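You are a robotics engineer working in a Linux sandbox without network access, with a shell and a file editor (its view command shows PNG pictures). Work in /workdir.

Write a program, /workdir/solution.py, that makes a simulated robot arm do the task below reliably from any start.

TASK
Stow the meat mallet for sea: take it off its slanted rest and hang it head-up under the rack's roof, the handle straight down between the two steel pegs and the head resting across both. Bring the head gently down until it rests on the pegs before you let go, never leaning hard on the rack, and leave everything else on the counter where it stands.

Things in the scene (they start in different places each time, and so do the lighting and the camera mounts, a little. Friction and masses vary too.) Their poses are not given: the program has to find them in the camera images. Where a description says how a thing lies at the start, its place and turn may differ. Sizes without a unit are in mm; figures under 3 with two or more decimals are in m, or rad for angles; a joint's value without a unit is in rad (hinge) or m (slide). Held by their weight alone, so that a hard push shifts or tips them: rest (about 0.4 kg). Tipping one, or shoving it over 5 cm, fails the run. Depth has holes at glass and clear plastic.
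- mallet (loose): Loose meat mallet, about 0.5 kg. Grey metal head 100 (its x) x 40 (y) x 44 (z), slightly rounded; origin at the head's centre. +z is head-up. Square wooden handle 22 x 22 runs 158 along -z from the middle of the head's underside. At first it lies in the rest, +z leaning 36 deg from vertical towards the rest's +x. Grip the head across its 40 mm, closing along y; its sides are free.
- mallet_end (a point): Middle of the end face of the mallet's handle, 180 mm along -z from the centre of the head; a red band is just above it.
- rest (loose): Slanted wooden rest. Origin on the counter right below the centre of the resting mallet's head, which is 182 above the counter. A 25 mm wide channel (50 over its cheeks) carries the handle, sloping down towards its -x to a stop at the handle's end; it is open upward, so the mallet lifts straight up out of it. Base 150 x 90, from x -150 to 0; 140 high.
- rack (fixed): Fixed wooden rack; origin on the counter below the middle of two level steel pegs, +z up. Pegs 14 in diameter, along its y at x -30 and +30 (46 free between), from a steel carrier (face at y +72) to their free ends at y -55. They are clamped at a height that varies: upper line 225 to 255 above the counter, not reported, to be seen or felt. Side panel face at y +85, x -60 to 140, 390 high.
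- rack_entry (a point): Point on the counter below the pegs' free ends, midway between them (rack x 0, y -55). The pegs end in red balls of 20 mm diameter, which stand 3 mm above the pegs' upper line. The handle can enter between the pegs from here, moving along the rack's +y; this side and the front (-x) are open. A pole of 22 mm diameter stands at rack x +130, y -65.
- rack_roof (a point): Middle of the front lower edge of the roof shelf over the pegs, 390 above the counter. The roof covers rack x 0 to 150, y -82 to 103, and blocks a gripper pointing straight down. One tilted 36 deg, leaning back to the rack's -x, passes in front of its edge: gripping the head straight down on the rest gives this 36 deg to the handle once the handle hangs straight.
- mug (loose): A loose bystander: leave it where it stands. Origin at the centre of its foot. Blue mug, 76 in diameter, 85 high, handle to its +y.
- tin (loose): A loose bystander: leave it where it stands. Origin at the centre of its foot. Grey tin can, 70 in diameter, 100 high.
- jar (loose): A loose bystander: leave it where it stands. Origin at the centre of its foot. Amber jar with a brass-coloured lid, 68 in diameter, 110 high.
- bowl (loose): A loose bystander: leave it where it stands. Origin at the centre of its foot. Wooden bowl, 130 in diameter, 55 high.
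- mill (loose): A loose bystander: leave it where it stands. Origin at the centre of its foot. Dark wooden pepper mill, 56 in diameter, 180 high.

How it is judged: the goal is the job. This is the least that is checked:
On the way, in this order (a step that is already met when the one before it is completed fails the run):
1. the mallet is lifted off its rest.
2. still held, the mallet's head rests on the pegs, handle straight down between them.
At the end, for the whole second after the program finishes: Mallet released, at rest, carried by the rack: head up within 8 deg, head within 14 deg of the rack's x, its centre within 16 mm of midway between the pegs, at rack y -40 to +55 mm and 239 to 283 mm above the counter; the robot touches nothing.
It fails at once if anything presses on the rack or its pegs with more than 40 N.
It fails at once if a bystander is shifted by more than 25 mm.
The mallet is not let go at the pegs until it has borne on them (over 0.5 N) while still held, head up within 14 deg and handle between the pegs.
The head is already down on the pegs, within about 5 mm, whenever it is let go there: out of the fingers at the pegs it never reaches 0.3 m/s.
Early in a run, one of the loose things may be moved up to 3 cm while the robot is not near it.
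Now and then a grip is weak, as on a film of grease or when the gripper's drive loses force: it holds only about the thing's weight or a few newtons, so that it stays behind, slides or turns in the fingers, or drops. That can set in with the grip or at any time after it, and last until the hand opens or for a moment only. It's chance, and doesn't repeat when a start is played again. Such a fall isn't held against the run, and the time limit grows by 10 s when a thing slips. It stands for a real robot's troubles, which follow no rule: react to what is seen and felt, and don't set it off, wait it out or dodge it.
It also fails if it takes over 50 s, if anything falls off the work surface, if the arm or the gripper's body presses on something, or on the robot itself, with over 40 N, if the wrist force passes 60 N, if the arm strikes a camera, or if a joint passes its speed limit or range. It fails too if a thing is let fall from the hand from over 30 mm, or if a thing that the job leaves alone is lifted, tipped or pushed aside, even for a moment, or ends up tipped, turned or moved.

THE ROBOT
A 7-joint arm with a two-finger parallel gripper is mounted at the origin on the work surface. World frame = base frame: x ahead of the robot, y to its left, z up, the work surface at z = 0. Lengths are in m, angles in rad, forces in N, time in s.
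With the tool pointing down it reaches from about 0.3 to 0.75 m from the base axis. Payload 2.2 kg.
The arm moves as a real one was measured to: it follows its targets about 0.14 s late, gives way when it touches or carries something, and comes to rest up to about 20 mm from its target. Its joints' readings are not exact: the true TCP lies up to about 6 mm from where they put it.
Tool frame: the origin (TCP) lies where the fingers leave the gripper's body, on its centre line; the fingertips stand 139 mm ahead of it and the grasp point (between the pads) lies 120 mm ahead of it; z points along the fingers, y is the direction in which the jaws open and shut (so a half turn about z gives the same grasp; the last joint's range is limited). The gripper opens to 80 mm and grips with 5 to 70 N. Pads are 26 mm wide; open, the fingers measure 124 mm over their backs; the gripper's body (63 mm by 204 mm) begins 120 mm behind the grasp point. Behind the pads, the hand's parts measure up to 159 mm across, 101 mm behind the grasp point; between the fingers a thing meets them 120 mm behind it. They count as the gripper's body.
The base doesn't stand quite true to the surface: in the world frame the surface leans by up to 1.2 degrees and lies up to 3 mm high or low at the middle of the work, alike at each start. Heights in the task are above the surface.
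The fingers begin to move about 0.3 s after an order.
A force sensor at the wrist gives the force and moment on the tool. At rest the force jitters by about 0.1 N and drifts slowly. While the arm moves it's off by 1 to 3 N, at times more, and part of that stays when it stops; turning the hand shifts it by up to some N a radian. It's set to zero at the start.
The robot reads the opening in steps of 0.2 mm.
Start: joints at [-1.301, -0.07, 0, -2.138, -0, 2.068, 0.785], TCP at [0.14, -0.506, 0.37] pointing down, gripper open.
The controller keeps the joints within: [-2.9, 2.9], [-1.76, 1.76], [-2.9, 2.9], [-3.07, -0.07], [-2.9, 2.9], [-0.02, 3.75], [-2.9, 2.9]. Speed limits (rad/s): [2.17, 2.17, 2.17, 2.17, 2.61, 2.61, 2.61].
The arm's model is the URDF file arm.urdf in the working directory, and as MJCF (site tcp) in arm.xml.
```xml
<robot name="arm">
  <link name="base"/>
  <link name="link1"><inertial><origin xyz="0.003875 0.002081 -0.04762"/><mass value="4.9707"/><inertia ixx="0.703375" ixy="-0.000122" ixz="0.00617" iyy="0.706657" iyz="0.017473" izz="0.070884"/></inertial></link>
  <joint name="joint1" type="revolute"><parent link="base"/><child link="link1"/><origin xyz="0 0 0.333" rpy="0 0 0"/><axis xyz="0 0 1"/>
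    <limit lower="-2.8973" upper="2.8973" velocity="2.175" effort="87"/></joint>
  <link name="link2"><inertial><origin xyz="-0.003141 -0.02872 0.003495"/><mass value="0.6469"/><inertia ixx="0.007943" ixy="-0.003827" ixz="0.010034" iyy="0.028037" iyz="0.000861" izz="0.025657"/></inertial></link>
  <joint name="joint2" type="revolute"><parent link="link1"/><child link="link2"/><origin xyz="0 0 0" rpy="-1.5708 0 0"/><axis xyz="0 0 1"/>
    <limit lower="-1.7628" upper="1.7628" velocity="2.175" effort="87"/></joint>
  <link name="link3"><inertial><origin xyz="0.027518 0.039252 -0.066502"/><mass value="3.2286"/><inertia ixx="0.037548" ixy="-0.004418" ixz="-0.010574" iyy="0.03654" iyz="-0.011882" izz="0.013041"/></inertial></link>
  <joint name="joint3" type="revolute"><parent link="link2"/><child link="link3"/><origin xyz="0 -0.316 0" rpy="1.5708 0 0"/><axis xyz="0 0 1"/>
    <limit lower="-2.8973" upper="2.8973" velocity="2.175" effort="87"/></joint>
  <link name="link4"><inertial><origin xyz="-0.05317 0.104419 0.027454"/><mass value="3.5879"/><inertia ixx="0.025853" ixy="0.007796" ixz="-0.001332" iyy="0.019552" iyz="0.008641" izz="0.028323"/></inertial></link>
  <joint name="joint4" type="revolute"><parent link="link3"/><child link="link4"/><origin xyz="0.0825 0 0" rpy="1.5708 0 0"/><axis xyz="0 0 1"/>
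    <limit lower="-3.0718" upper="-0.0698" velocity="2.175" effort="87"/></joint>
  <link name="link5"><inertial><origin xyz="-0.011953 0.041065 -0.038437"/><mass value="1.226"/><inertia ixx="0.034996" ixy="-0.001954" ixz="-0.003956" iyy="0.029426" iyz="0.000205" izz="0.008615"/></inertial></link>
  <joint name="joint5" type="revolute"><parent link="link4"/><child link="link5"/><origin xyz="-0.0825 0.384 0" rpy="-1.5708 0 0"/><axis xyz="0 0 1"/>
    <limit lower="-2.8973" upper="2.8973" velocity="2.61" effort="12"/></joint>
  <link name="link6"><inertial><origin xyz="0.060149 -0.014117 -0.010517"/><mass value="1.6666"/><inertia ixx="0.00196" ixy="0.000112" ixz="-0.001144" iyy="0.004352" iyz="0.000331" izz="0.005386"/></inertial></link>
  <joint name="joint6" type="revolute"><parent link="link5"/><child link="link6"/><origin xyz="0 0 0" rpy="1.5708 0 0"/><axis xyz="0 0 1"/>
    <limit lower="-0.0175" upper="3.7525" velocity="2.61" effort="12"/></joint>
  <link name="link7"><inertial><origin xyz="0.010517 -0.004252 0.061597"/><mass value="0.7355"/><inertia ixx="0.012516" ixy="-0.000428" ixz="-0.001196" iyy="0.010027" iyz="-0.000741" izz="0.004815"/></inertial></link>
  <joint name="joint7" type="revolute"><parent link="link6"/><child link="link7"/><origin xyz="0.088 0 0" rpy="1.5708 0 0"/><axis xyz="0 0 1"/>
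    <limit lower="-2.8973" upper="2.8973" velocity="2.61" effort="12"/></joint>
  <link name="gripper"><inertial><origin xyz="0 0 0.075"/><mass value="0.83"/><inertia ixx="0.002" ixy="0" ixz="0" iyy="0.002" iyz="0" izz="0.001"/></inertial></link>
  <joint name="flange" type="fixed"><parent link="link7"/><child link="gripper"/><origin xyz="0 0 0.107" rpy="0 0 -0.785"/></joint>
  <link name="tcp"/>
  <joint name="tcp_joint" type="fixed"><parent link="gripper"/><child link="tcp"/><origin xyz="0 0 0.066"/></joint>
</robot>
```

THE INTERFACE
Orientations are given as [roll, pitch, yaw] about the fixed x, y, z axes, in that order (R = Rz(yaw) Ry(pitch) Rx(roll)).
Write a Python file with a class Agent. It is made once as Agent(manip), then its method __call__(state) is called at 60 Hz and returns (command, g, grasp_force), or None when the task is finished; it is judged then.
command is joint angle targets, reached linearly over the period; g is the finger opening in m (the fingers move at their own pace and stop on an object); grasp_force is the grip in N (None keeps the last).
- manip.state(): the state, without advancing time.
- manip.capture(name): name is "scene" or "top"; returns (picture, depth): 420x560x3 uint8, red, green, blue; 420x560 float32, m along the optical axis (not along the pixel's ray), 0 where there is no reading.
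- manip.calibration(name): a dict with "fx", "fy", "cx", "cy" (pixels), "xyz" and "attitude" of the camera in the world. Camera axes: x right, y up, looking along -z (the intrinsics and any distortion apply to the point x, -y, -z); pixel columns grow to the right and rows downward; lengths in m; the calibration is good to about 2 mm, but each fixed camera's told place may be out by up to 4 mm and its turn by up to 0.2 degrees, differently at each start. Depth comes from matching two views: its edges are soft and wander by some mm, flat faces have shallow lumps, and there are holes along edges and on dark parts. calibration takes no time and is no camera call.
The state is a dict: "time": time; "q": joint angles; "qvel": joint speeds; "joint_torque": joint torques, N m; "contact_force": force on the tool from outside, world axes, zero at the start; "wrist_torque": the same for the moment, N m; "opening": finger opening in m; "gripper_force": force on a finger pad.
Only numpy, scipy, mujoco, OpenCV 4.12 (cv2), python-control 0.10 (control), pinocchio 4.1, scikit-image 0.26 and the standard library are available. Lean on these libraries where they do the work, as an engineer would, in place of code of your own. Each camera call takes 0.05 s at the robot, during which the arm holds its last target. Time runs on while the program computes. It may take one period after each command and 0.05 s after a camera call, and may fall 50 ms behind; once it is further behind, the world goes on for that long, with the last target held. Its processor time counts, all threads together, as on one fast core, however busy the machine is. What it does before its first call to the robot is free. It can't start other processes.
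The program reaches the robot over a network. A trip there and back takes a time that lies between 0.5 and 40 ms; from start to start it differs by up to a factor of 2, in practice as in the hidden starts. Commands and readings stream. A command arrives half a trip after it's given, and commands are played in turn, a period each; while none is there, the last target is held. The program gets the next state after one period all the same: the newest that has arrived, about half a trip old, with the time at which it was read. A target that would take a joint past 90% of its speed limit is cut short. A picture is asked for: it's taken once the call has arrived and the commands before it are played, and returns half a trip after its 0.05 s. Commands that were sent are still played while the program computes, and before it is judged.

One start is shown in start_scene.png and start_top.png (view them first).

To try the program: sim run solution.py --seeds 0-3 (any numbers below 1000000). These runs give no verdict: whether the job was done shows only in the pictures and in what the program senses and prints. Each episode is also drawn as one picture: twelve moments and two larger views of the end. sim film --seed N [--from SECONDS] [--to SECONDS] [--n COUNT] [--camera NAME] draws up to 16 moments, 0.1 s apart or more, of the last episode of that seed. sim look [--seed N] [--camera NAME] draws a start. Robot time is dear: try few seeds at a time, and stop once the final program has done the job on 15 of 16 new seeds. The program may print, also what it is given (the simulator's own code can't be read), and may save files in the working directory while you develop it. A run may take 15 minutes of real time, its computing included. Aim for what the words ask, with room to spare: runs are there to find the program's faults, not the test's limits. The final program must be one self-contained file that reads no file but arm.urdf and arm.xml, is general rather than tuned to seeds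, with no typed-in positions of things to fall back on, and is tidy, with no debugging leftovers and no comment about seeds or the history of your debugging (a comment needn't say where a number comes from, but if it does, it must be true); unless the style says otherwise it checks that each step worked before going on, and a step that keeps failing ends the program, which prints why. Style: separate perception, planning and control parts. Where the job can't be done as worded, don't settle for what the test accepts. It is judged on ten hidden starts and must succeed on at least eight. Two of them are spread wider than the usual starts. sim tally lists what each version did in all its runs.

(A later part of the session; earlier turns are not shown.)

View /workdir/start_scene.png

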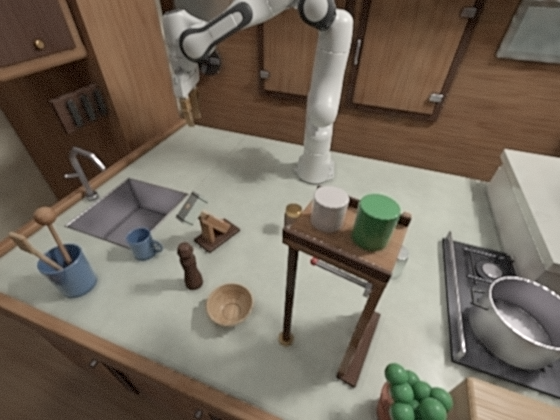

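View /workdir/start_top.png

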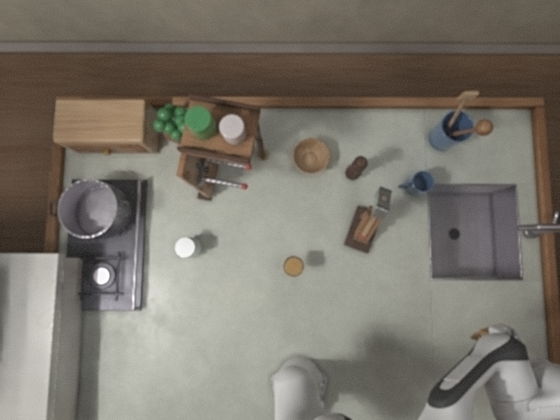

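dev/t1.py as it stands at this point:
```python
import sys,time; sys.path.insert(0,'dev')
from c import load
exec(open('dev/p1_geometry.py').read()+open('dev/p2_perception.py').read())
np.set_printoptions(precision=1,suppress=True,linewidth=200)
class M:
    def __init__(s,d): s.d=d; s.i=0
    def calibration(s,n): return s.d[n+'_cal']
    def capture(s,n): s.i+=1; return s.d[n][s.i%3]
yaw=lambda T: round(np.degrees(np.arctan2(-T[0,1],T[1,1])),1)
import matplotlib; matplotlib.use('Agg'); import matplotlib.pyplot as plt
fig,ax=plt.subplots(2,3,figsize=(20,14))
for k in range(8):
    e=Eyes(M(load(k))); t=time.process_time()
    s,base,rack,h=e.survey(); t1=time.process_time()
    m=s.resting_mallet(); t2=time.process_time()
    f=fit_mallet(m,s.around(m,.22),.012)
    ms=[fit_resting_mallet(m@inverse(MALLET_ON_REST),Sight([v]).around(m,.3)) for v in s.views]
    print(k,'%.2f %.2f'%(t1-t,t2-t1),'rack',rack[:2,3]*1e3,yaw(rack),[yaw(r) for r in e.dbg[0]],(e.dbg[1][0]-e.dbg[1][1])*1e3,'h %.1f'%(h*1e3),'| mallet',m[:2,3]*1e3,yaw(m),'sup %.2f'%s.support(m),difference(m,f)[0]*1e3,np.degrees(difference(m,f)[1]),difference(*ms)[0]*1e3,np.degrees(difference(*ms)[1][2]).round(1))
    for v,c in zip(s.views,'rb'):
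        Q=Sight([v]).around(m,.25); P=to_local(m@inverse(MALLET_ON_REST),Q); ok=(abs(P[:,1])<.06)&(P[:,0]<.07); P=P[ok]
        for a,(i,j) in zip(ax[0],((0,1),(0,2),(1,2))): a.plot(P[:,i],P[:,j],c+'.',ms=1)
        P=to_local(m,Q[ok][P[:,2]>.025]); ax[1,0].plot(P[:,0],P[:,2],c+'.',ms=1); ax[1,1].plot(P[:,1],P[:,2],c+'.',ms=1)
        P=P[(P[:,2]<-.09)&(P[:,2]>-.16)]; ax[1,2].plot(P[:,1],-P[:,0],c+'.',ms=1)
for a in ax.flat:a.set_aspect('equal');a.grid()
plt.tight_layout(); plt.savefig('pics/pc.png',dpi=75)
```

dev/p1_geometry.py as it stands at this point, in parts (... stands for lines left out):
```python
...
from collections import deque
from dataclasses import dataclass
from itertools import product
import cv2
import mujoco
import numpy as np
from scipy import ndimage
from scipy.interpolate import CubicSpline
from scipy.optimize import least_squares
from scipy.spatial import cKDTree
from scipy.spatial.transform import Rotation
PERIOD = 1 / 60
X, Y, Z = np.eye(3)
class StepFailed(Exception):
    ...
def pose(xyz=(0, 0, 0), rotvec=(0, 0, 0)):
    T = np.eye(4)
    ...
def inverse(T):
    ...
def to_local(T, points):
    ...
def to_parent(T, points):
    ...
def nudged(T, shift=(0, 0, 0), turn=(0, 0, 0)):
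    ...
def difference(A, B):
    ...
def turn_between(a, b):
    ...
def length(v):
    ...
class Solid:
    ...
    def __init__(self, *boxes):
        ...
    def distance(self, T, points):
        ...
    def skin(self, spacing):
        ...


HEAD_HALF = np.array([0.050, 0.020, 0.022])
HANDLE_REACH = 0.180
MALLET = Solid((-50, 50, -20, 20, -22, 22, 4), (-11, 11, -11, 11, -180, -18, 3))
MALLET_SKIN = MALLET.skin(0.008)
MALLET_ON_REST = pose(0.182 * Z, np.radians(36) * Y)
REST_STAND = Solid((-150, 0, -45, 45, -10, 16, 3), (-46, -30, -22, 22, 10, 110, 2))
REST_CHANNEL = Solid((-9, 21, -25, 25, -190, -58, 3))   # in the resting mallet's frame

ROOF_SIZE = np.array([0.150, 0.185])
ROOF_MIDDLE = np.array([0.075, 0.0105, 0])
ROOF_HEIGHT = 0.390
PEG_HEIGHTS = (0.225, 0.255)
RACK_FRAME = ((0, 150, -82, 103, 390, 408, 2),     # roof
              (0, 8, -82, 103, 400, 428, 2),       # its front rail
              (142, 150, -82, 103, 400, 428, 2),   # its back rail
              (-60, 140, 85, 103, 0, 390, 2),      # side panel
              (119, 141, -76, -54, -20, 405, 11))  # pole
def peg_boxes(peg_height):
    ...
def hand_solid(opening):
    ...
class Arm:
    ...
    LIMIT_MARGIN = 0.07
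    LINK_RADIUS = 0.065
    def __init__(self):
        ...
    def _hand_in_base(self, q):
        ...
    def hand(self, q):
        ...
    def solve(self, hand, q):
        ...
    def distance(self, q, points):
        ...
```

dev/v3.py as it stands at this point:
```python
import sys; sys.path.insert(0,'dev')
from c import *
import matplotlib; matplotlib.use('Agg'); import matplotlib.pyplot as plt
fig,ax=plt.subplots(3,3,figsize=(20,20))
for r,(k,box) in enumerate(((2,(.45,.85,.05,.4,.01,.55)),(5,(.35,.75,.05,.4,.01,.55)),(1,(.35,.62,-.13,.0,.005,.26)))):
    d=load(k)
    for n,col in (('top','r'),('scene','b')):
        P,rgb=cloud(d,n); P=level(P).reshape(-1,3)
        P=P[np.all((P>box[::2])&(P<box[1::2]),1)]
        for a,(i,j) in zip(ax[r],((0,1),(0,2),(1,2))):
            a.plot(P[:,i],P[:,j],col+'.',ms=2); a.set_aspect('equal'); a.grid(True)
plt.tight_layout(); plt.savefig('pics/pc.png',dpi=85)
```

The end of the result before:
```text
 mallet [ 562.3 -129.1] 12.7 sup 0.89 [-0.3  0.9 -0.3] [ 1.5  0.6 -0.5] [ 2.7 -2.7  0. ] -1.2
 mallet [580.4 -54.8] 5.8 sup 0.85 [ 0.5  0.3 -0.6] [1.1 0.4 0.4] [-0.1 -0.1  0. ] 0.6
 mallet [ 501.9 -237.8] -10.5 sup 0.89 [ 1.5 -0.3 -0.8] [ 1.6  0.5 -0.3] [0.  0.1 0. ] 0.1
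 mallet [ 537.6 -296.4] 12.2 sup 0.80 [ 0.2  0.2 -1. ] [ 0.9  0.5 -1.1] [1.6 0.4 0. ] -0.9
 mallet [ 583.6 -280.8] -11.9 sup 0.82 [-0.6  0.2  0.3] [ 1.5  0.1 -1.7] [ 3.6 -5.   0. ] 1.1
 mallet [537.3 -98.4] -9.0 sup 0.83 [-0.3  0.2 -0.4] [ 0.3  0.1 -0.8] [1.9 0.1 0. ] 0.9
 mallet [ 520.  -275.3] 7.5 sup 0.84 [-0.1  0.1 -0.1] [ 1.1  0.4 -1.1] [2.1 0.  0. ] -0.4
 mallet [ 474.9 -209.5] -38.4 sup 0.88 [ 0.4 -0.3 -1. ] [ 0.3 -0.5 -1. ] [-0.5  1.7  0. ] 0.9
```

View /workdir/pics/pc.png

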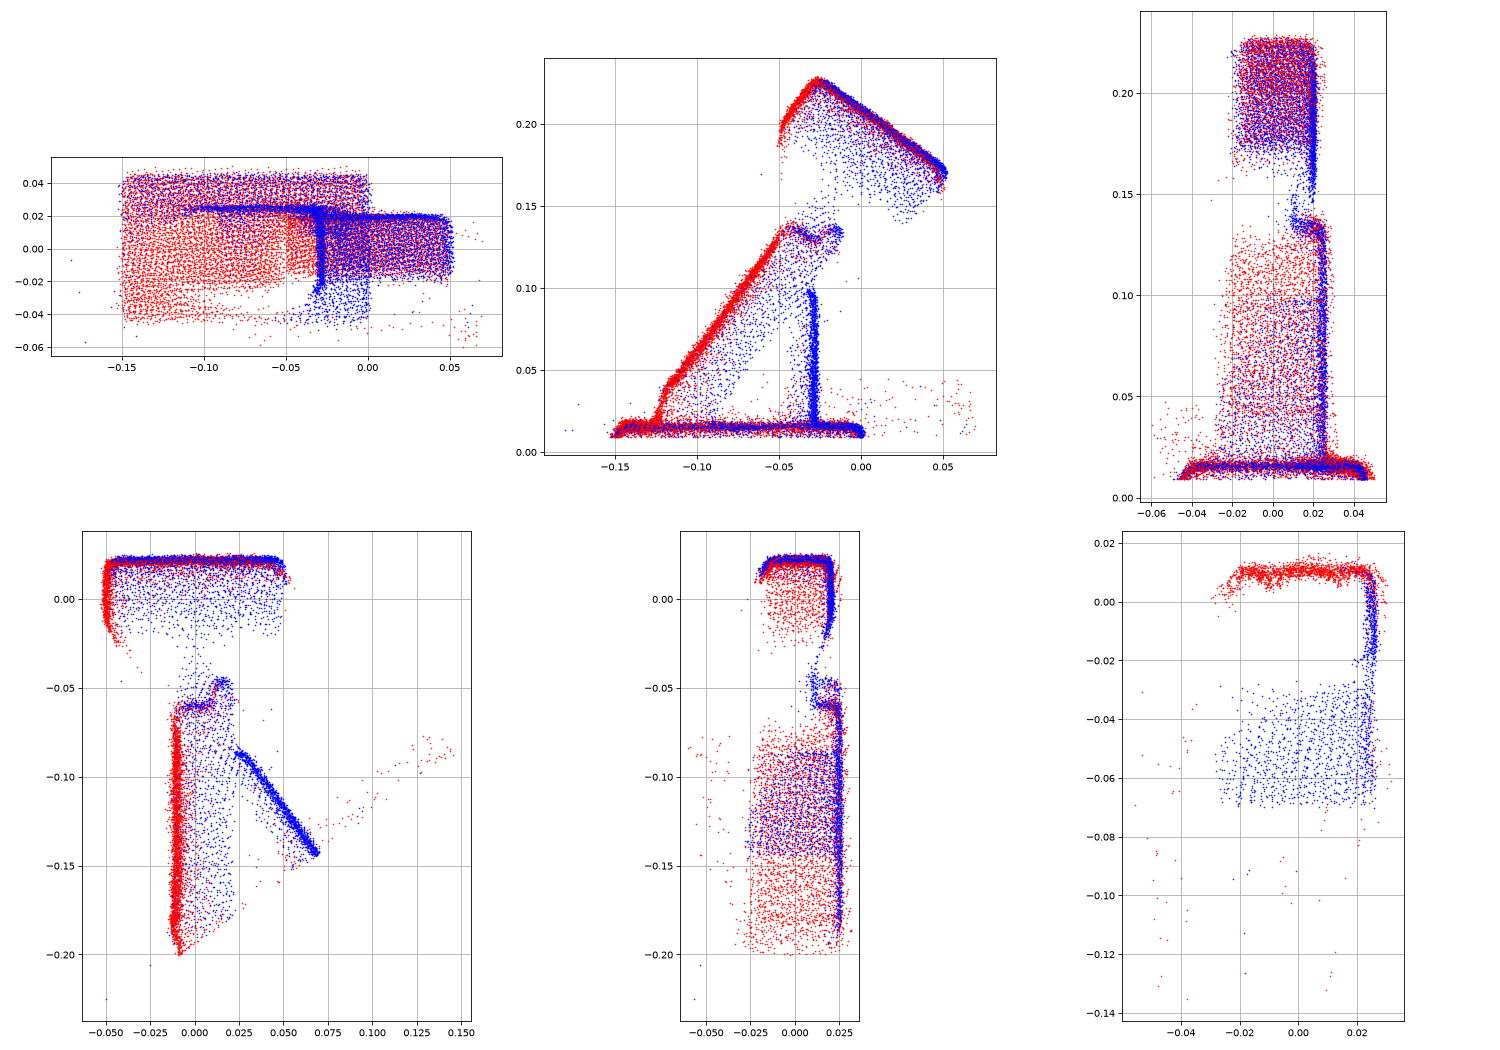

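```bash
cd /workdir; sed -i 's/(-46, -30, -22, 22, 10, 110, 2)/(-45, -28, -25, 25, 10, 110, 2)/; s/(-9, 21, -25, 25, -190, -58, 3)/(-10, 22, -25, 25, -200, -59, 3)/' dev/p1_geometry.py
cat > dev/t2.py <<'E'
import time
exec(open('dev/p1_geometry.py').read())
np.set_printoptions(precision=2,suppress=True,linewidth=200)
a=Arm(); q0=np.array([-1.301,-0.07,0,-2.138,0,2.068,0.785])
print(a.hand(q0))
def go(q,B):
    A=a.hand(q); s,t=difference(A,B); n=int(max(length(s)/.02,length(t)/.06))+1
    for f in np.linspace(0,1,n+1)[1:]:
        q=a.solve(nudged(A,f*s,f*t),q)
        if q is None: return
    return q
G=lambda t: pose(rotvec=-np.radians(t)*Y)@pose(rotvec=np.pi*X)
for r in ((.42,.12,0),(.42,.12,15),(.42,.12,-15),(.48,.19,4),(.45,.33,-18),(.7,.15,15),(.72,.33,-15),(.72,.33,15)):
  for t in (36,45,52,60):
    t0=time.time()
    q=go(q0,pose((.55,-.2,.22))@MALLET_ON_REST@G(t)); R=pose((r[0],r[1],0),np.radians(r[2])*Z)
    for p in ((0,-.14,.4),(0,-.14,.28),(0,-.01,.28),(0,-.01,.25),(-.08*np.sin(np.radians(t)),-.01,.25+.08*np.cos(np.radians(t)))):
        if q is not None: q=go(q,R@pose(p)@G(t))
    print(r,t,q,round(time.time()-t0,3))
E
python dev/t2.py
cat > dev/proto_tail.py <<'E'
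import pickle,time
G=lambda t: pose(rotvec=-np.radians(t)*Y)@pose(rotvec=np.pi*X)
class Agent:
    def __init__(s,m):
        s.m=m; s.arm=Arm(); s.eyes=Eyes(m); s.log=[]; s.looks=[]; s.gen=s.run(); s.g=.08; s.f=60; s.bias=np.zeros(7); s.hist=deque(maxlen=10); s.ph=''
    def __call__(s,st):
        s.st=st; c=next(s.gen,None)
        if c is None: pickle.dump(dict(log=s.log,looks=s.looks,base=s.arm.base,rack=s.rack,h=s.h),open('data/proto.pkl','wb'))
        return c
    def tick(s,q,ki=0):
        s.q=q; s.hist.append(q); s.bias=s.bias+ki*PERIOD*(s.hist[0]-s.st['q'])
        s.log.append((s.ph,s.st,q,s.bias)); yield q+s.bias,s.g,s.f
    def hold(s,t,ki=0):
        for i in range(int(t*60)): yield from s.tick(s.q,ki)
    def go(s,B,T,stop=None,ki=0):
        A=s.arm.hand(s.q); d,t=difference(A,B); n=int(max(length(d)/.02,length(t)/.06))+2; qs=[s.q]
        for f in np.linspace(0,1,n+1)[1:]: qs.append(s.arm.solve(nudged(A,f*d,f*t),qs[-1]))
        sp=CubicSpline(np.linspace(0,1,n+1),qs)
        for u in np.linspace(0,1,int(T*60)):
            yield from s.tick(sp(u if stop else u**3*(10-15*u+6*u*u)),ki)
            if stop and stop(): return
    def look(s):
        x=s.eyes.look(); H=s.arm.hand(s.st['q'])
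        s.looks.append((s.ph,s.st,H,[v.points[np.linalg.norm(v.points-H[:3,3],axis=1)<.45] for v in x.views])); return x
    def run(s):
        s.q=s.st['q']; x,s.arm.base,s.rack,s.h=s.eyes.survey(); m=x.resting_mallet(); g=G(48); R=s.rack
        s.ph='hover'; yield from s.go(m@g@pose(-.09*Z),2.2); yield from s.hold(1); yield from s.hold(1.5,3); s.look()
        s.ph='down'; yield from s.go(m@g,1.0); yield from s.hold(.6); yield from s.hold(1.5,3); s.look()
        s.ph='close'; s.g=0; yield from s.hold(1.5)
        s.ph='lift'; yield from s.go(nudged(m@g,.2*Z),2); yield from s.hold(.6); s.look()
        s.ph='carry'; yield from s.go(R@pose((0,-.14,.38))@g,2); yield from s.go(R@pose((0,-.14,.30))@g,1); yield from s.hold(.5); yield from s.hold(1.5,3)
        x=s.look(); H=s.arm.hand(s.st['q']); e=H@inverse(g); P=x.around(e,.22); P=P[hand_solid(.04).distance(H,P)>.006]
        f=fit_mallet(e,P,.02,(3,0,3)); print(difference(e,f),x.support(f)); g=inverse(f)@H
        yield from s.go(R@pose((0,-.14,.30))@g,.5,ki=3);yield from s.hold(.5,3)
        s.ph='in'; yield from s.go(R@pose((0,-.012,.30))@g,2,ki=3); yield from s.hold(1,3); s.look()
        f0=s.st['contact_force'][2]
        s.ph='lower'; yield from s.go(R@pose((0,-.012,s.h+.005))@g,3,lambda:s.st['contact_force'][2]-f0>4,ki=3); yield from s.hold(1); s.look()
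        s.ph='open'; s.g=.07; yield from s.hold(1)
        s.ph='out'; yield from s.go(s.arm.hand(s.q)@pose(-.09*Z),1.2); yield from s.hold(.4); s.look()
E
cat dev/p1_geometry.py dev/p2_perception.py dev/proto_tail.py > proto.py; sim run proto.py --seeds 2
```

```text
[[ 0.27 -0.96  0.    0.14]
 [-0.96 -0.27  0.   -0.51]
 [-0.   -0.   -1.    0.25]
 [ 0.    0.    0.    1.  ]]
(0.42, 0.12, 0) 36 None 0.013
(0.42, 0.12, 0) 45 None 0.011
(0.42, 0.12, 0) 52 None 0.011
(0.42, 0.12, 0) 60 None 0.01
(0.42, 0.12, 15) 36 [ 0.02 -1.12  0.27 -2.99  0.45  2.49  0.47] 0.012
(0.42, 0.12, 15) 45 None 0.013
(0.42, 0.12, 15) 52 None 0.013
(0.42, 0.12, 15) 60 None 0.017
(0.42, 0.12, -15) 36 None 0.012
(0.42, 0.12, -15) 45 None 0.012
(0.42, 0.12, -15) 52 None 0.011
(0.42, 0.12, -15) 60 None 0.011
(0.48, 0.19, 4) 36 [ 0.11 -0.74  0.37 -2.79  0.04  2.68  1.15] 0.014
(0.48, 0.19, 4) 45 [ 0.01 -0.87  0.6  -2.95  0.33  2.89  1.03] 0.014
(0.48, 0.19, 4) 52 [-0.09 -0.96  0.93 -2.99  0.97  3.    0.66] 0.013
(0.48, 0.19, 4) 60 None 0.012
(0.45, 0.33, -18) 36 [ 0.19 -0.37  0.69 -2.35 -0.45  2.26  2.23] 0.016
(0.45, 0.33, -18) 45 [-0.16 -0.65  1.08 -2.45 -0.25  2.4   2.17] 0.015
(0.45, 0.33, -18) 52 [-0.26 -0.86  1.23 -2.51 -0.1   2.48  2.13] 0.015
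(0.45, 0.33, -18) 60 [-0.3  -1.06  1.36 -2.55  0.02  2.53  2.14] 0.015
(0.7, 0.15, 15) 36 [ 0.14 -0.06  0.05 -2.24  0.14  2.8   0.6 ] 0.014
(0.7, 0.15, 15) 45 [ 0.24 -0.09 -0.   -2.4   0.4   3.09  0.37] 0.014
(0.7, 0.15, 15) 52 [ 0.26 -0.04  0.1  -2.27  1.67  3.22 -0.82] 0.014
(0.7, 0.15, 15) 60 [ 0.39 -0.05 -0.17 -2.2   2.76  3.07 -2.  ] 0.015
(0.72, 0.33, -15) 36 [ 0.51  0.28  0.08 -1.7  -0.68  2.31  2.02] 0.015
(0.72, 0.33, -15) 45 [ 0.51  0.24  0.11 -1.83 -0.96  2.38  2.28] 0.015
(0.72, 0.33, -15) 52 [ 0.5   0.23  0.15 -1.9  -1.2   2.38  2.51] 0.014
(0.72, 0.33, -15) 60 [-1.28 -0.76  1.75 -2.06 -0.42  2.87  2.22] 0.015
(0.72, 0.33, 15) 36 [ 0.42  0.16  0.02 -1.95 -0.27  2.72  1.17] 0.015
(0.72, 0.33, 15) 45 [ 0.62  0.12 -0.22 -2.12 -0.55  2.99  1.45] 0.015
(0.72, 0.33, 15) 52 [ 1.51  0.26 -1.06 -2.26  0.11  3.27  0.98] 0.015
(0.72, 0.33, 15) 60 [ 0.76  0.22 -0.13 -2.27  0.72  3.6   0.33] 0.015
seed 2: ran (30.78 s, 0.37 s of it while the program computed)
  peaks (forces smoothed over 0.04 s; joint_speed as a share of its limit): {'wrist_N': 5.36, 'joint_speed': 0.9}
  printed:
    (array([-0.00084144,  0.00491491,  0.00248122]), array([-0.02752291,  0.00673134,  0.00216561])) 0.8852318638567882
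seed 2 drawn, picture: /workdir/pics/film_9_2.png
1 run
```

View /workdir/pics/film_9_2.png

```bash
cd /workdir; cat > dev/t3.py <<'E'
import pickle
exec(open('dev/p1_geometry.py').read())
import matplotlib; matplotlib.use('Agg'); import matplotlib.pyplot as plt
d=pickle.load(open('data/proto.pkl','rb')); a=Arm(); a.base=d['base']; L=d['log']
t=np.array([l[1]['time'] for l in L]); fig,ax=plt.subplots(7,1,figsize=(22,22),sharex=True)
E=np.array([np.concatenate(difference(a.hand(L[max(i-9,0)][2]),a.hand(l[1]['q']))) for i,l in enumerate(L)])
ax[0].plot(t,E[:,:3]*1e3); ax[1].plot(t,np.degrees(E[:,3:])); ax[2].plot(t,[l[3] for l in L]); ax[2].legend('1234567')
ax[3].plot(t,[l[1]['q']-L[max(i-9,0)][2] for i,l in enumerate(L)])
ax[4].plot(t,[l[1]['contact_force'] for l in L]); ax[5].plot(t,[l[1]['wrist_torque'] for l in L]); ax[6].plot(t,[(l[1]['opening']*1e3,l[1]['gripper_force']) for l in L])
for i in range(1,len(L)):
    if L[i][0]!=L[i-1][0]:
        for x in ax: x.axvline(t[i],c='k',lw=.5)
        ax[0].text(t[i],0,L[i][0])
for x in ax:x.grid()
plt.tight_layout(); plt.savefig('pics/log.png',dpi=72)
fig,ax=plt.subplots(2,3,figsize=(20,20))
for ph,st,H,V in d['looks']:
    r=0 if st['opening']>.075 else 1
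    if ph=='out': continue
    for P,c in zip(V,'rb'):
        P=to_local(H,P); P=P[(abs(P[:,0])<.12)&(abs(P[:,1])<.12)&(P[:,2]<.06)&(P[:,2]>-.3)]
        if ph in('hover','lift','carry'):
            ax[r,0].plot(P[:,0],-P[:,2],c+'.',ms=2); ax[r,1].plot(P[:,1],-P[:,2],c+'.',ms=2); P=P[(P[:,2]>-.09)&(P[:,2]<.02)]; ax[r,2].plot(P[:,1],P[:,0],c+'.',ms=2)
for x in ax.flat:x.grid();x.set_aspect('equal')
plt.tight_layout(); plt.savefig('pics/pc.png',dpi=72)
E
python dev/t3.py
```

View /workdir/pics/log.png

View /workdir/pics/pc.png

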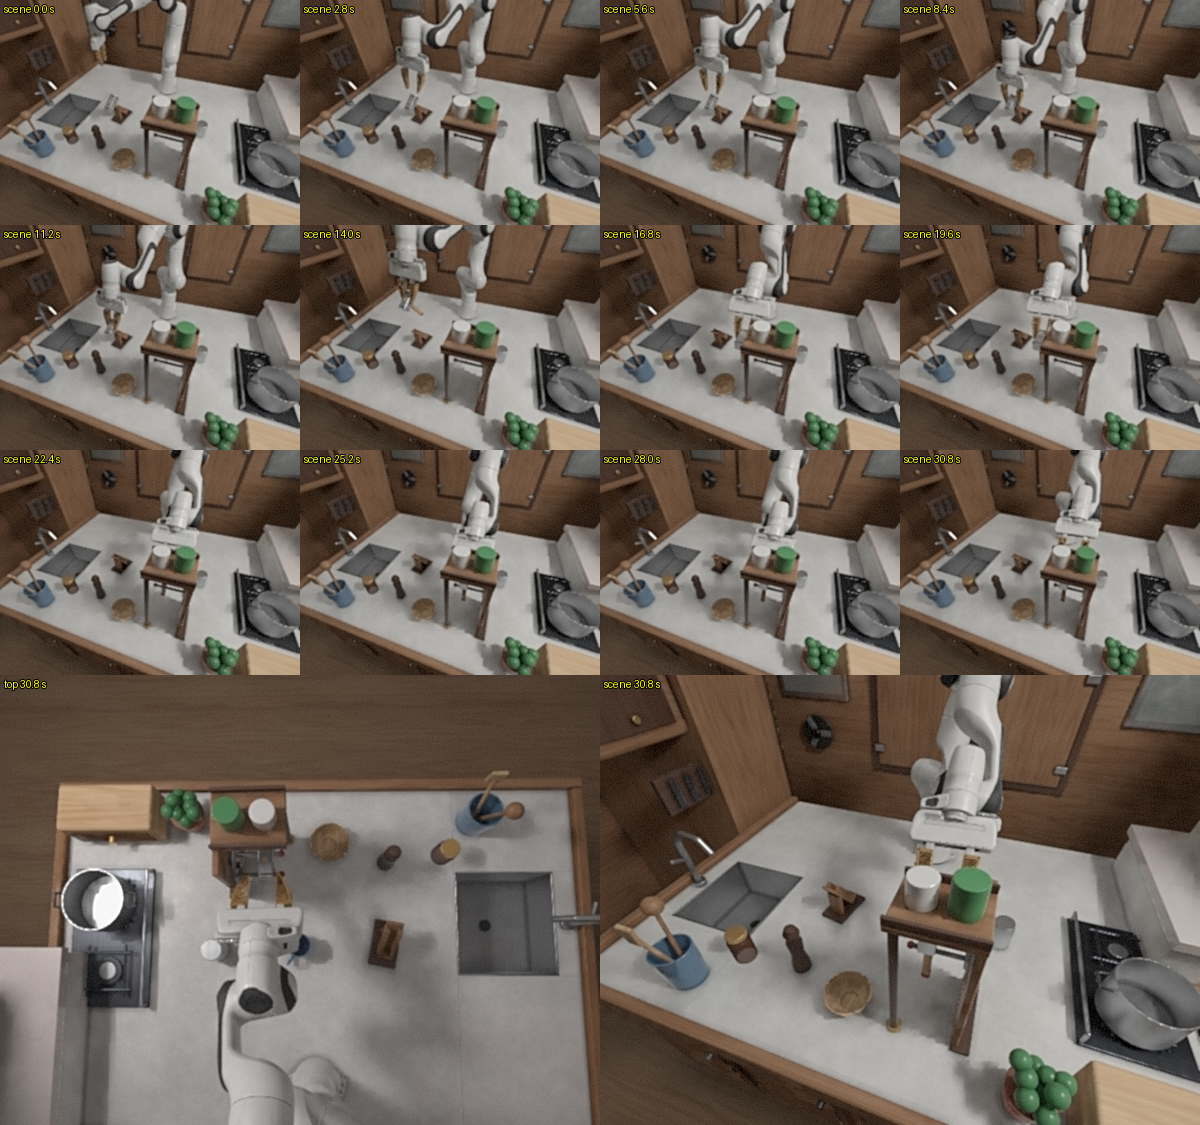

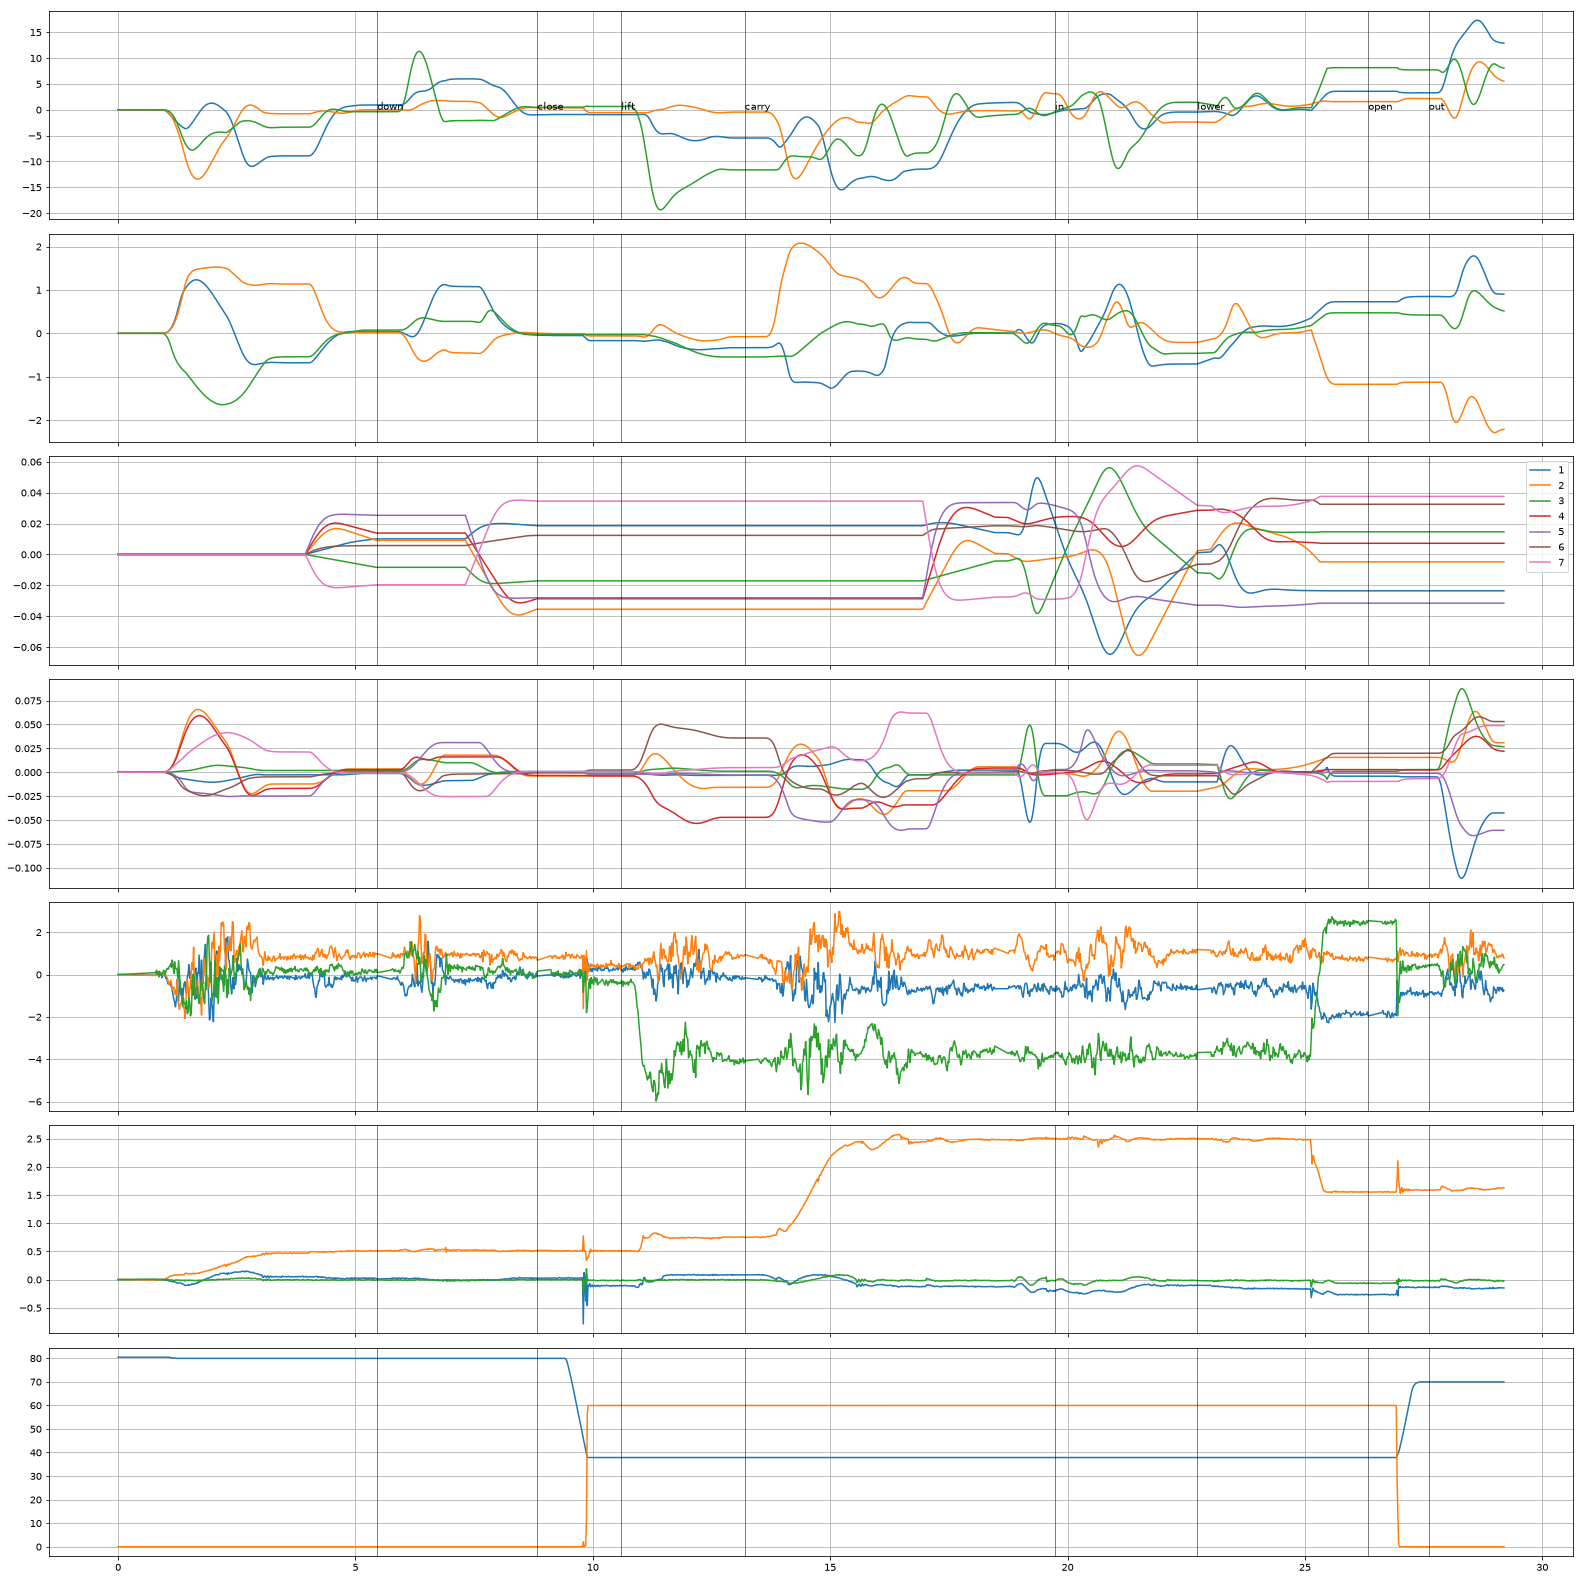

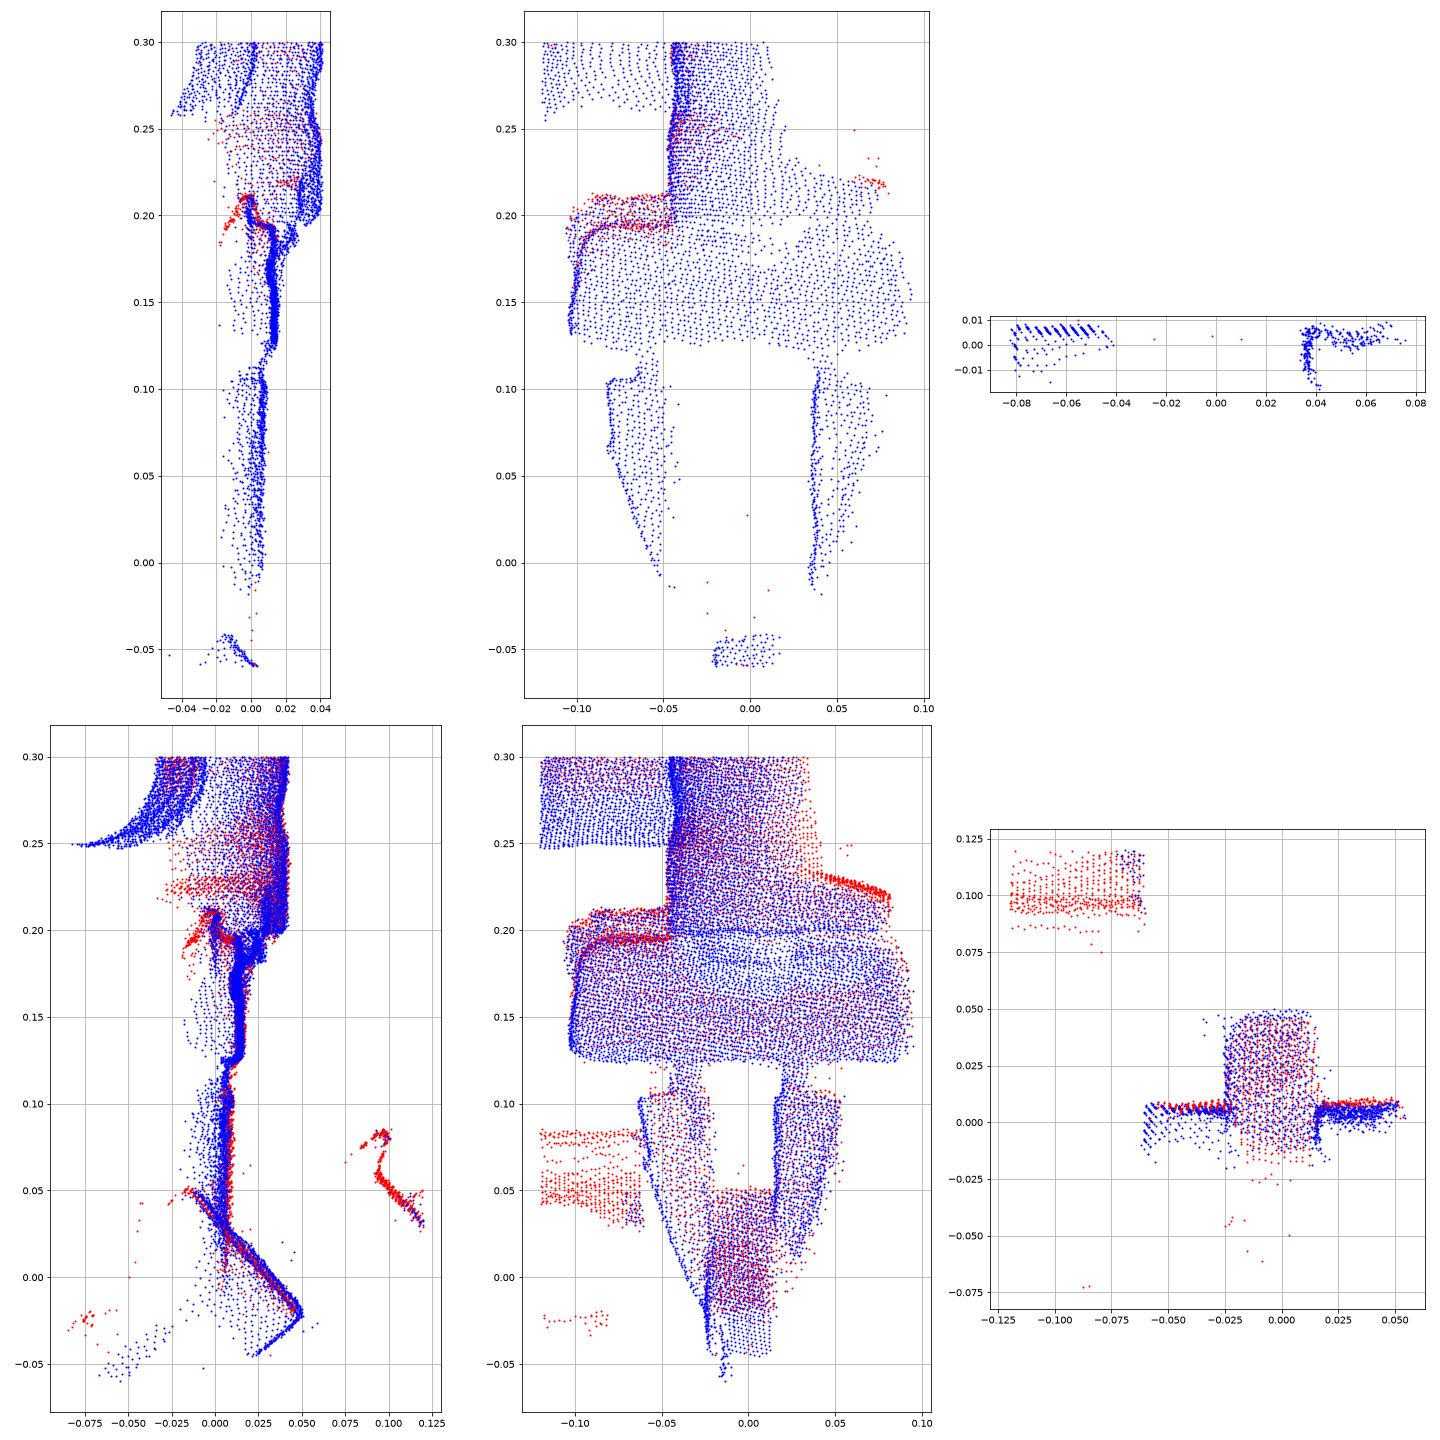

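```bash
cd /workdir; cat > dev/t4.py <<'E'
import pickle
exec(open('dev/p1_geometry.py').read())
from scipy.signal import savgol_filter as sg
import matplotlib; matplotlib.use('Agg'); import matplotlib.pyplot as plt
np.set_printoptions(precision=4,suppress=True,linewidth=200)
d=pickle.load(open('data/proto.pkl','rb')); a=Arm(); L=d['log']
t=np.array([l[1]['time'] for l in L]); q=np.array([l[1]['q'] for l in L]); v=np.array([l[1]['qvel'] for l in L]); c=np.array([l[2]+l[3] for l in L])
print(np.percentile(np.diff(t),[0,1,5,50,95,99,100]))
acc=sg(v,7,2,1,PERIOD,axis=0); tau=[];Ma=[]
for i in range(len(t)):
    H=a._hand_in_base(q[i]); mujoco.mj_forward(a.model,a.data); J=np.zeros((3,7)); mujoco.mj_jac(a.model,a.data,J,None,H[:3,3].copy(),a.gripper)
    tau.append(J[2]*4.2*(11<t[i]<25.2)); r=np.zeros(7); mujoco.mj_mulM(a.model,a.data,r,acc[i]); Ma.append(r)
tau=np.array(tau);Ma=np.array(Ma)
fig,ax=plt.subplots(4,2,figsize=(18,20))
for j in range(7):
  best=None
  for dl in range(1,6):
    e=np.roll(c[:,j],dl)-q[:,j]; m=(abs(v[:,j])>.01)&(t>1)
    A=np.c_[v[:,j],np.sign(v[:,j]),tau[:,j],Ma[:,j],np.ones(len(t))]; p=np.linalg.lstsq(A[m],e[m])[0]; r=(e-A@p)[m].std()
    if best is None or r<best[0]: best=(r,dl,p,e-A[:,2:]@p[2:]-p[0]*v[:,j])
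  print(j+1,round(best[0],4),best[1:3]); ax.flat[j].plot(v[8:,j],best[3][8:],'.-',lw=.3,ms=2); ax.flat[j].set_xlim(-.4,.4); ax.flat[j].grid()
plt.tight_layout(); plt.savefig('pics/log.png',dpi=60)
E
python dev/t4.py
```

View /workdir/pics/log.png

```text
[0.0166 0.0166 0.0166 0.0167 0.0167 0.0167 0.775 ]
1 0.0086 (5, array([ 0.0974,  0.0147, -0.    ,  0.0067, -0.0026]))
2 0.0098 (3, array([ 0.1209,  0.0257,  0.0022,  0.0101, -0.0167]))
3 0.0074 (5, array([ 0.0982,  0.0072, -0.0148,  0.0074, -0.0085]))
4 0.0131 (5, array([ 0.139 ,  0.0092,  0.0057,  0.0004, -0.0047]))
5 0.0031 (5, array([ 0.0731,  0.0264, -0.0388,  0.0172, -0.0012]))
6 0.0072 (5, array([ 0.0807,  0.021 ,  0.0085, -0.0561, -0.0056]))
7 0.0095 (5, array([ 0.0918,  0.0264, -0.    , -0.0681,  0.0031]))
```

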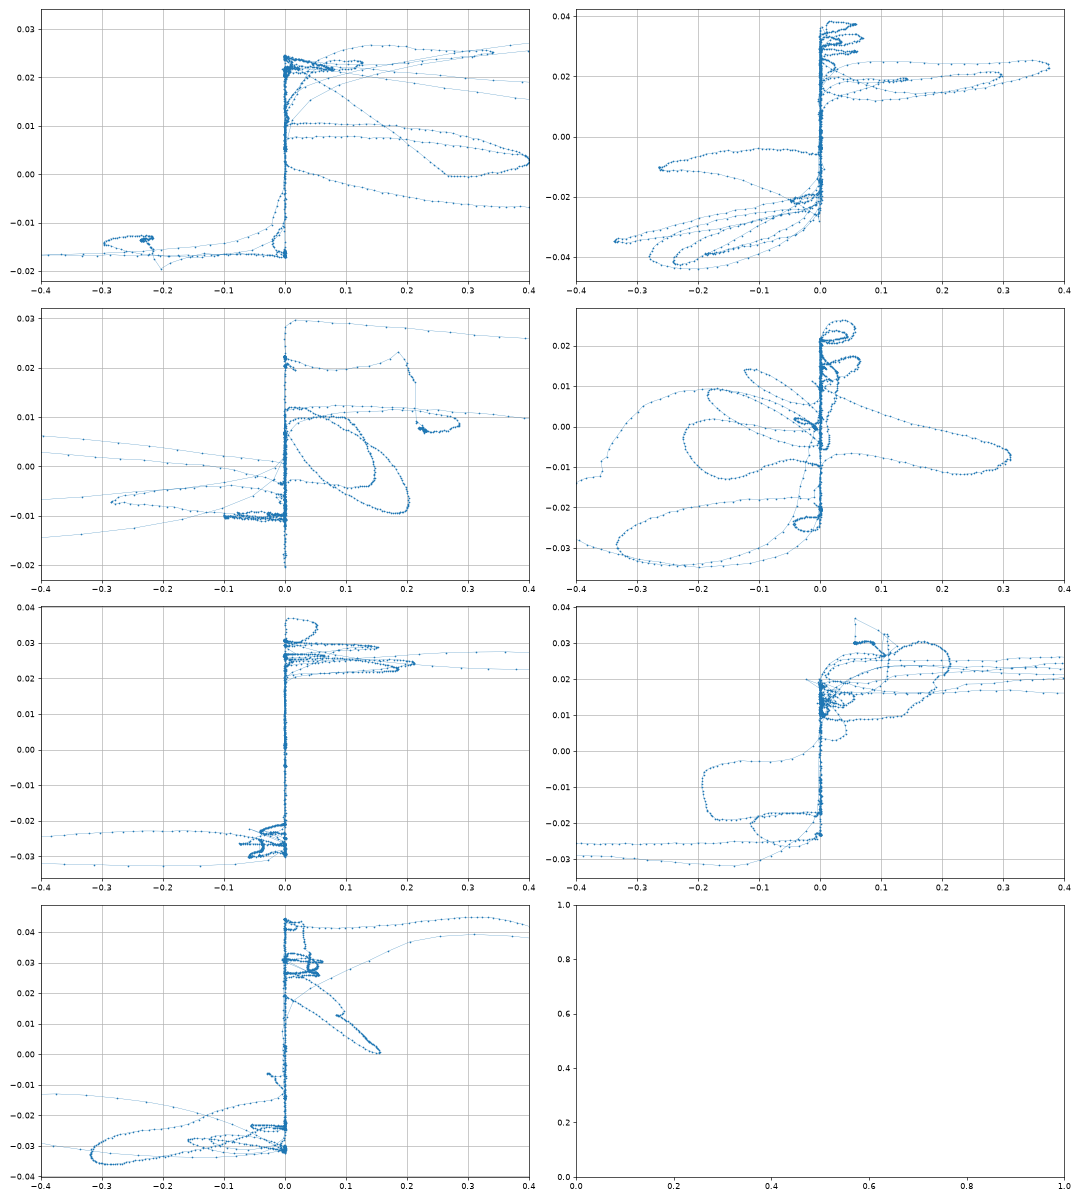

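```bash
cd /workdir; sed -i '/^fig,ax/,$d' dev/t4.py; cat >> dev/t4.py <<'E'
Js=[]
for i in range(len(t)):
    H=a._hand_in_base(q[i]); mujoco.mj_forward(a.model,a.data); o=[]
    for back in (.186,.12):
        J=np.zeros((6,7)); mujoco.mj_jac(a.model,a.data,J[:3],J[3:],H[:3,3]-back*H[:3,2],a.gripper); o.append(J)
    Js.append(o)
for w in (0,1):
 for dl in range(1,6):
  e=np.roll(c,dl,0)-q; A=[];b=[]
  for i in range(8,len(t)):
    if 24.9<t[i]<27.5 or 9.5<t[i]<11.3: continue
    J=Js[i][w]; T=J[:3].T@J[:3]; R=J[3:].T@J[3:]
    row=np.c_[np.diag(e[i]),T@e[i],R@e[i],-np.diag(v[i]),-T@v[i],-R@v[i],-np.diag(np.sign(v[i])),-np.eye(7)]
    m=abs(v[i])>.015; A.append(row[m]); b.append((Ma[i]+tau[i])[m])
  A=np.vstack(A);b=np.concatenate(b)
  B=np.c_[np.delete(A,8,1),-b]; p=np.linalg.lstsq(B,-15*A[:,8])[0]; r=(B@p+15*A[:,8]).std(); p=np.insert(p,8,15)
  print(w,dl,'res %.3f'%r,'Kq',p[:7].round(0),'Kx',p[7:9].round(0),'Dq',p[9:16].round(1),p[16:18].round(1),'Fc',p[18:25].round(2),'b',p[25:32].round(2),p[32].round(2))
E
python dev/t4.py
```

```text
[0.0166 0.0166 0.0166 0.0167 0.0167 0.0167 0.775 ]
0 1 res 0.104 Kq [ 9.  7. 11. 11. 17.  4.  9.] Kx [110.  15.] Dq [1.5 1.5 1.6 2.8 2.  0.2 1.2] [12.   2.7] Fc [0.21 0.49 0.22 0.28 0.56 0.21 0.37] b [-0.03 -0.39 -0.06  0.22  0.07  0.15  0.11] 0.41
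0 2 res 0.091 Kq [13. 10. 15. 13. 23.  6. 11.] Kx [137.  15.] Dq [1.9 2.2 2.  3.1 2.5 0.4 1.2] [13.   2.4] Fc [0.27 0.6  0.27 0.34 0.74 0.23 0.4 ] b [-0.01 -0.5  -0.06  0.28  0.06  0.15  0.12] 0.45
0 3 res 0.085 Kq [16. 12. 19. 13. 30.  5. 11.] Kx [134.  15.] Dq [2.2 2.5 2.2 2.9 2.8 0.2 1.1] [10.1  2.2] Fc [0.3  0.61 0.3  0.34 0.93 0.21 0.41] b [-0.01 -0.54 -0.08  0.31  0.05  0.16  0.12] 0.43
0 4 res 0.088 Kq [18. 10. 20. 11. 34.  2. 11.] Kx [103.  15.] Dq [ 2.1  2.2  2.1  2.3  2.7 -0.1  1. ] [4.9 2. ] Fc [0.31 0.49 0.3  0.28 1.05 0.16 0.41] b [-0.02 -0.48 -0.11  0.3   0.05  0.18  0.12] 0.34
0 5 res 0.096 Kq [18.  7. 19.  8. 34. -1. 11.] Kx [64. 15.] Dq [ 1.8  1.7  1.8  1.7  2.2 -0.4  0.8] [0.4 1.7] Fc [0.29 0.32 0.27 0.19 1.05 0.1  0.4 ] b [-0.04 -0.38 -0.13  0.26  0.05  0.2   0.13] 0.24
1 1 res 0.121 Kq [ 5.  2.  6.  6. 16. -2. 10.] Kx [21. 15.] Dq [ 0.8  0.6  0.8  1.4  1.9 -0.6  1.3] [0.2 2.7] Fc [0.11 0.17 0.12 0.1  0.55 0.13 0.37] b [-0.07 -0.19 -0.09  0.14  0.09  0.18  0.12] 0.2
1 2 res 0.113 Kq [ 7.  3.  8.  6. 23. -1. 11.] Kx [30. 15.] Dq [ 1.   0.8  1.   1.3  2.4 -0.5  1.3] [0.7 2.5] Fc [0.15 0.2  0.15 0.11 0.73 0.13 0.4 ] b [-0.07 -0.23 -0.1   0.17  0.08  0.19  0.13] 0.22
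1 3 res 0.107 Kq [ 9.  3.  9.  5. 30. -2. 12.] Kx [28. 15.] Dq [ 1.2  0.9  1.1  1.2  2.8 -0.6  1.2] [-0.3  2.3] Fc [0.17 0.19 0.16 0.11 0.92 0.11 0.42] b [-0.06 -0.24 -0.11  0.18  0.07  0.2   0.13] 0.2
1 4 res 0.104 Kq [11.  3. 10.  5. 35. -3. 12.] Kx [15. 15.] Dq [ 1.2  0.8  1.1  1.   2.8 -0.7  1. ] [-2.  2.] Fc [0.18 0.14 0.16 0.08 1.07 0.08 0.42] b [-0.07 -0.21 -0.11  0.17  0.06  0.2   0.13] 0.16
1 5 res 0.103 Kq [12.  1. 11.  4. 36. -5. 11.] Kx [-1. 15.] Dq [ 1.2  0.6  1.   0.8  2.3 -0.7  0.8] [-3.5  1.7] Fc [0.19 0.07 0.16 0.05 1.09 0.05 0.41] b [-0.07 -0.16 -0.12  0.15  0.06  0.21  0.13] 0.12
```

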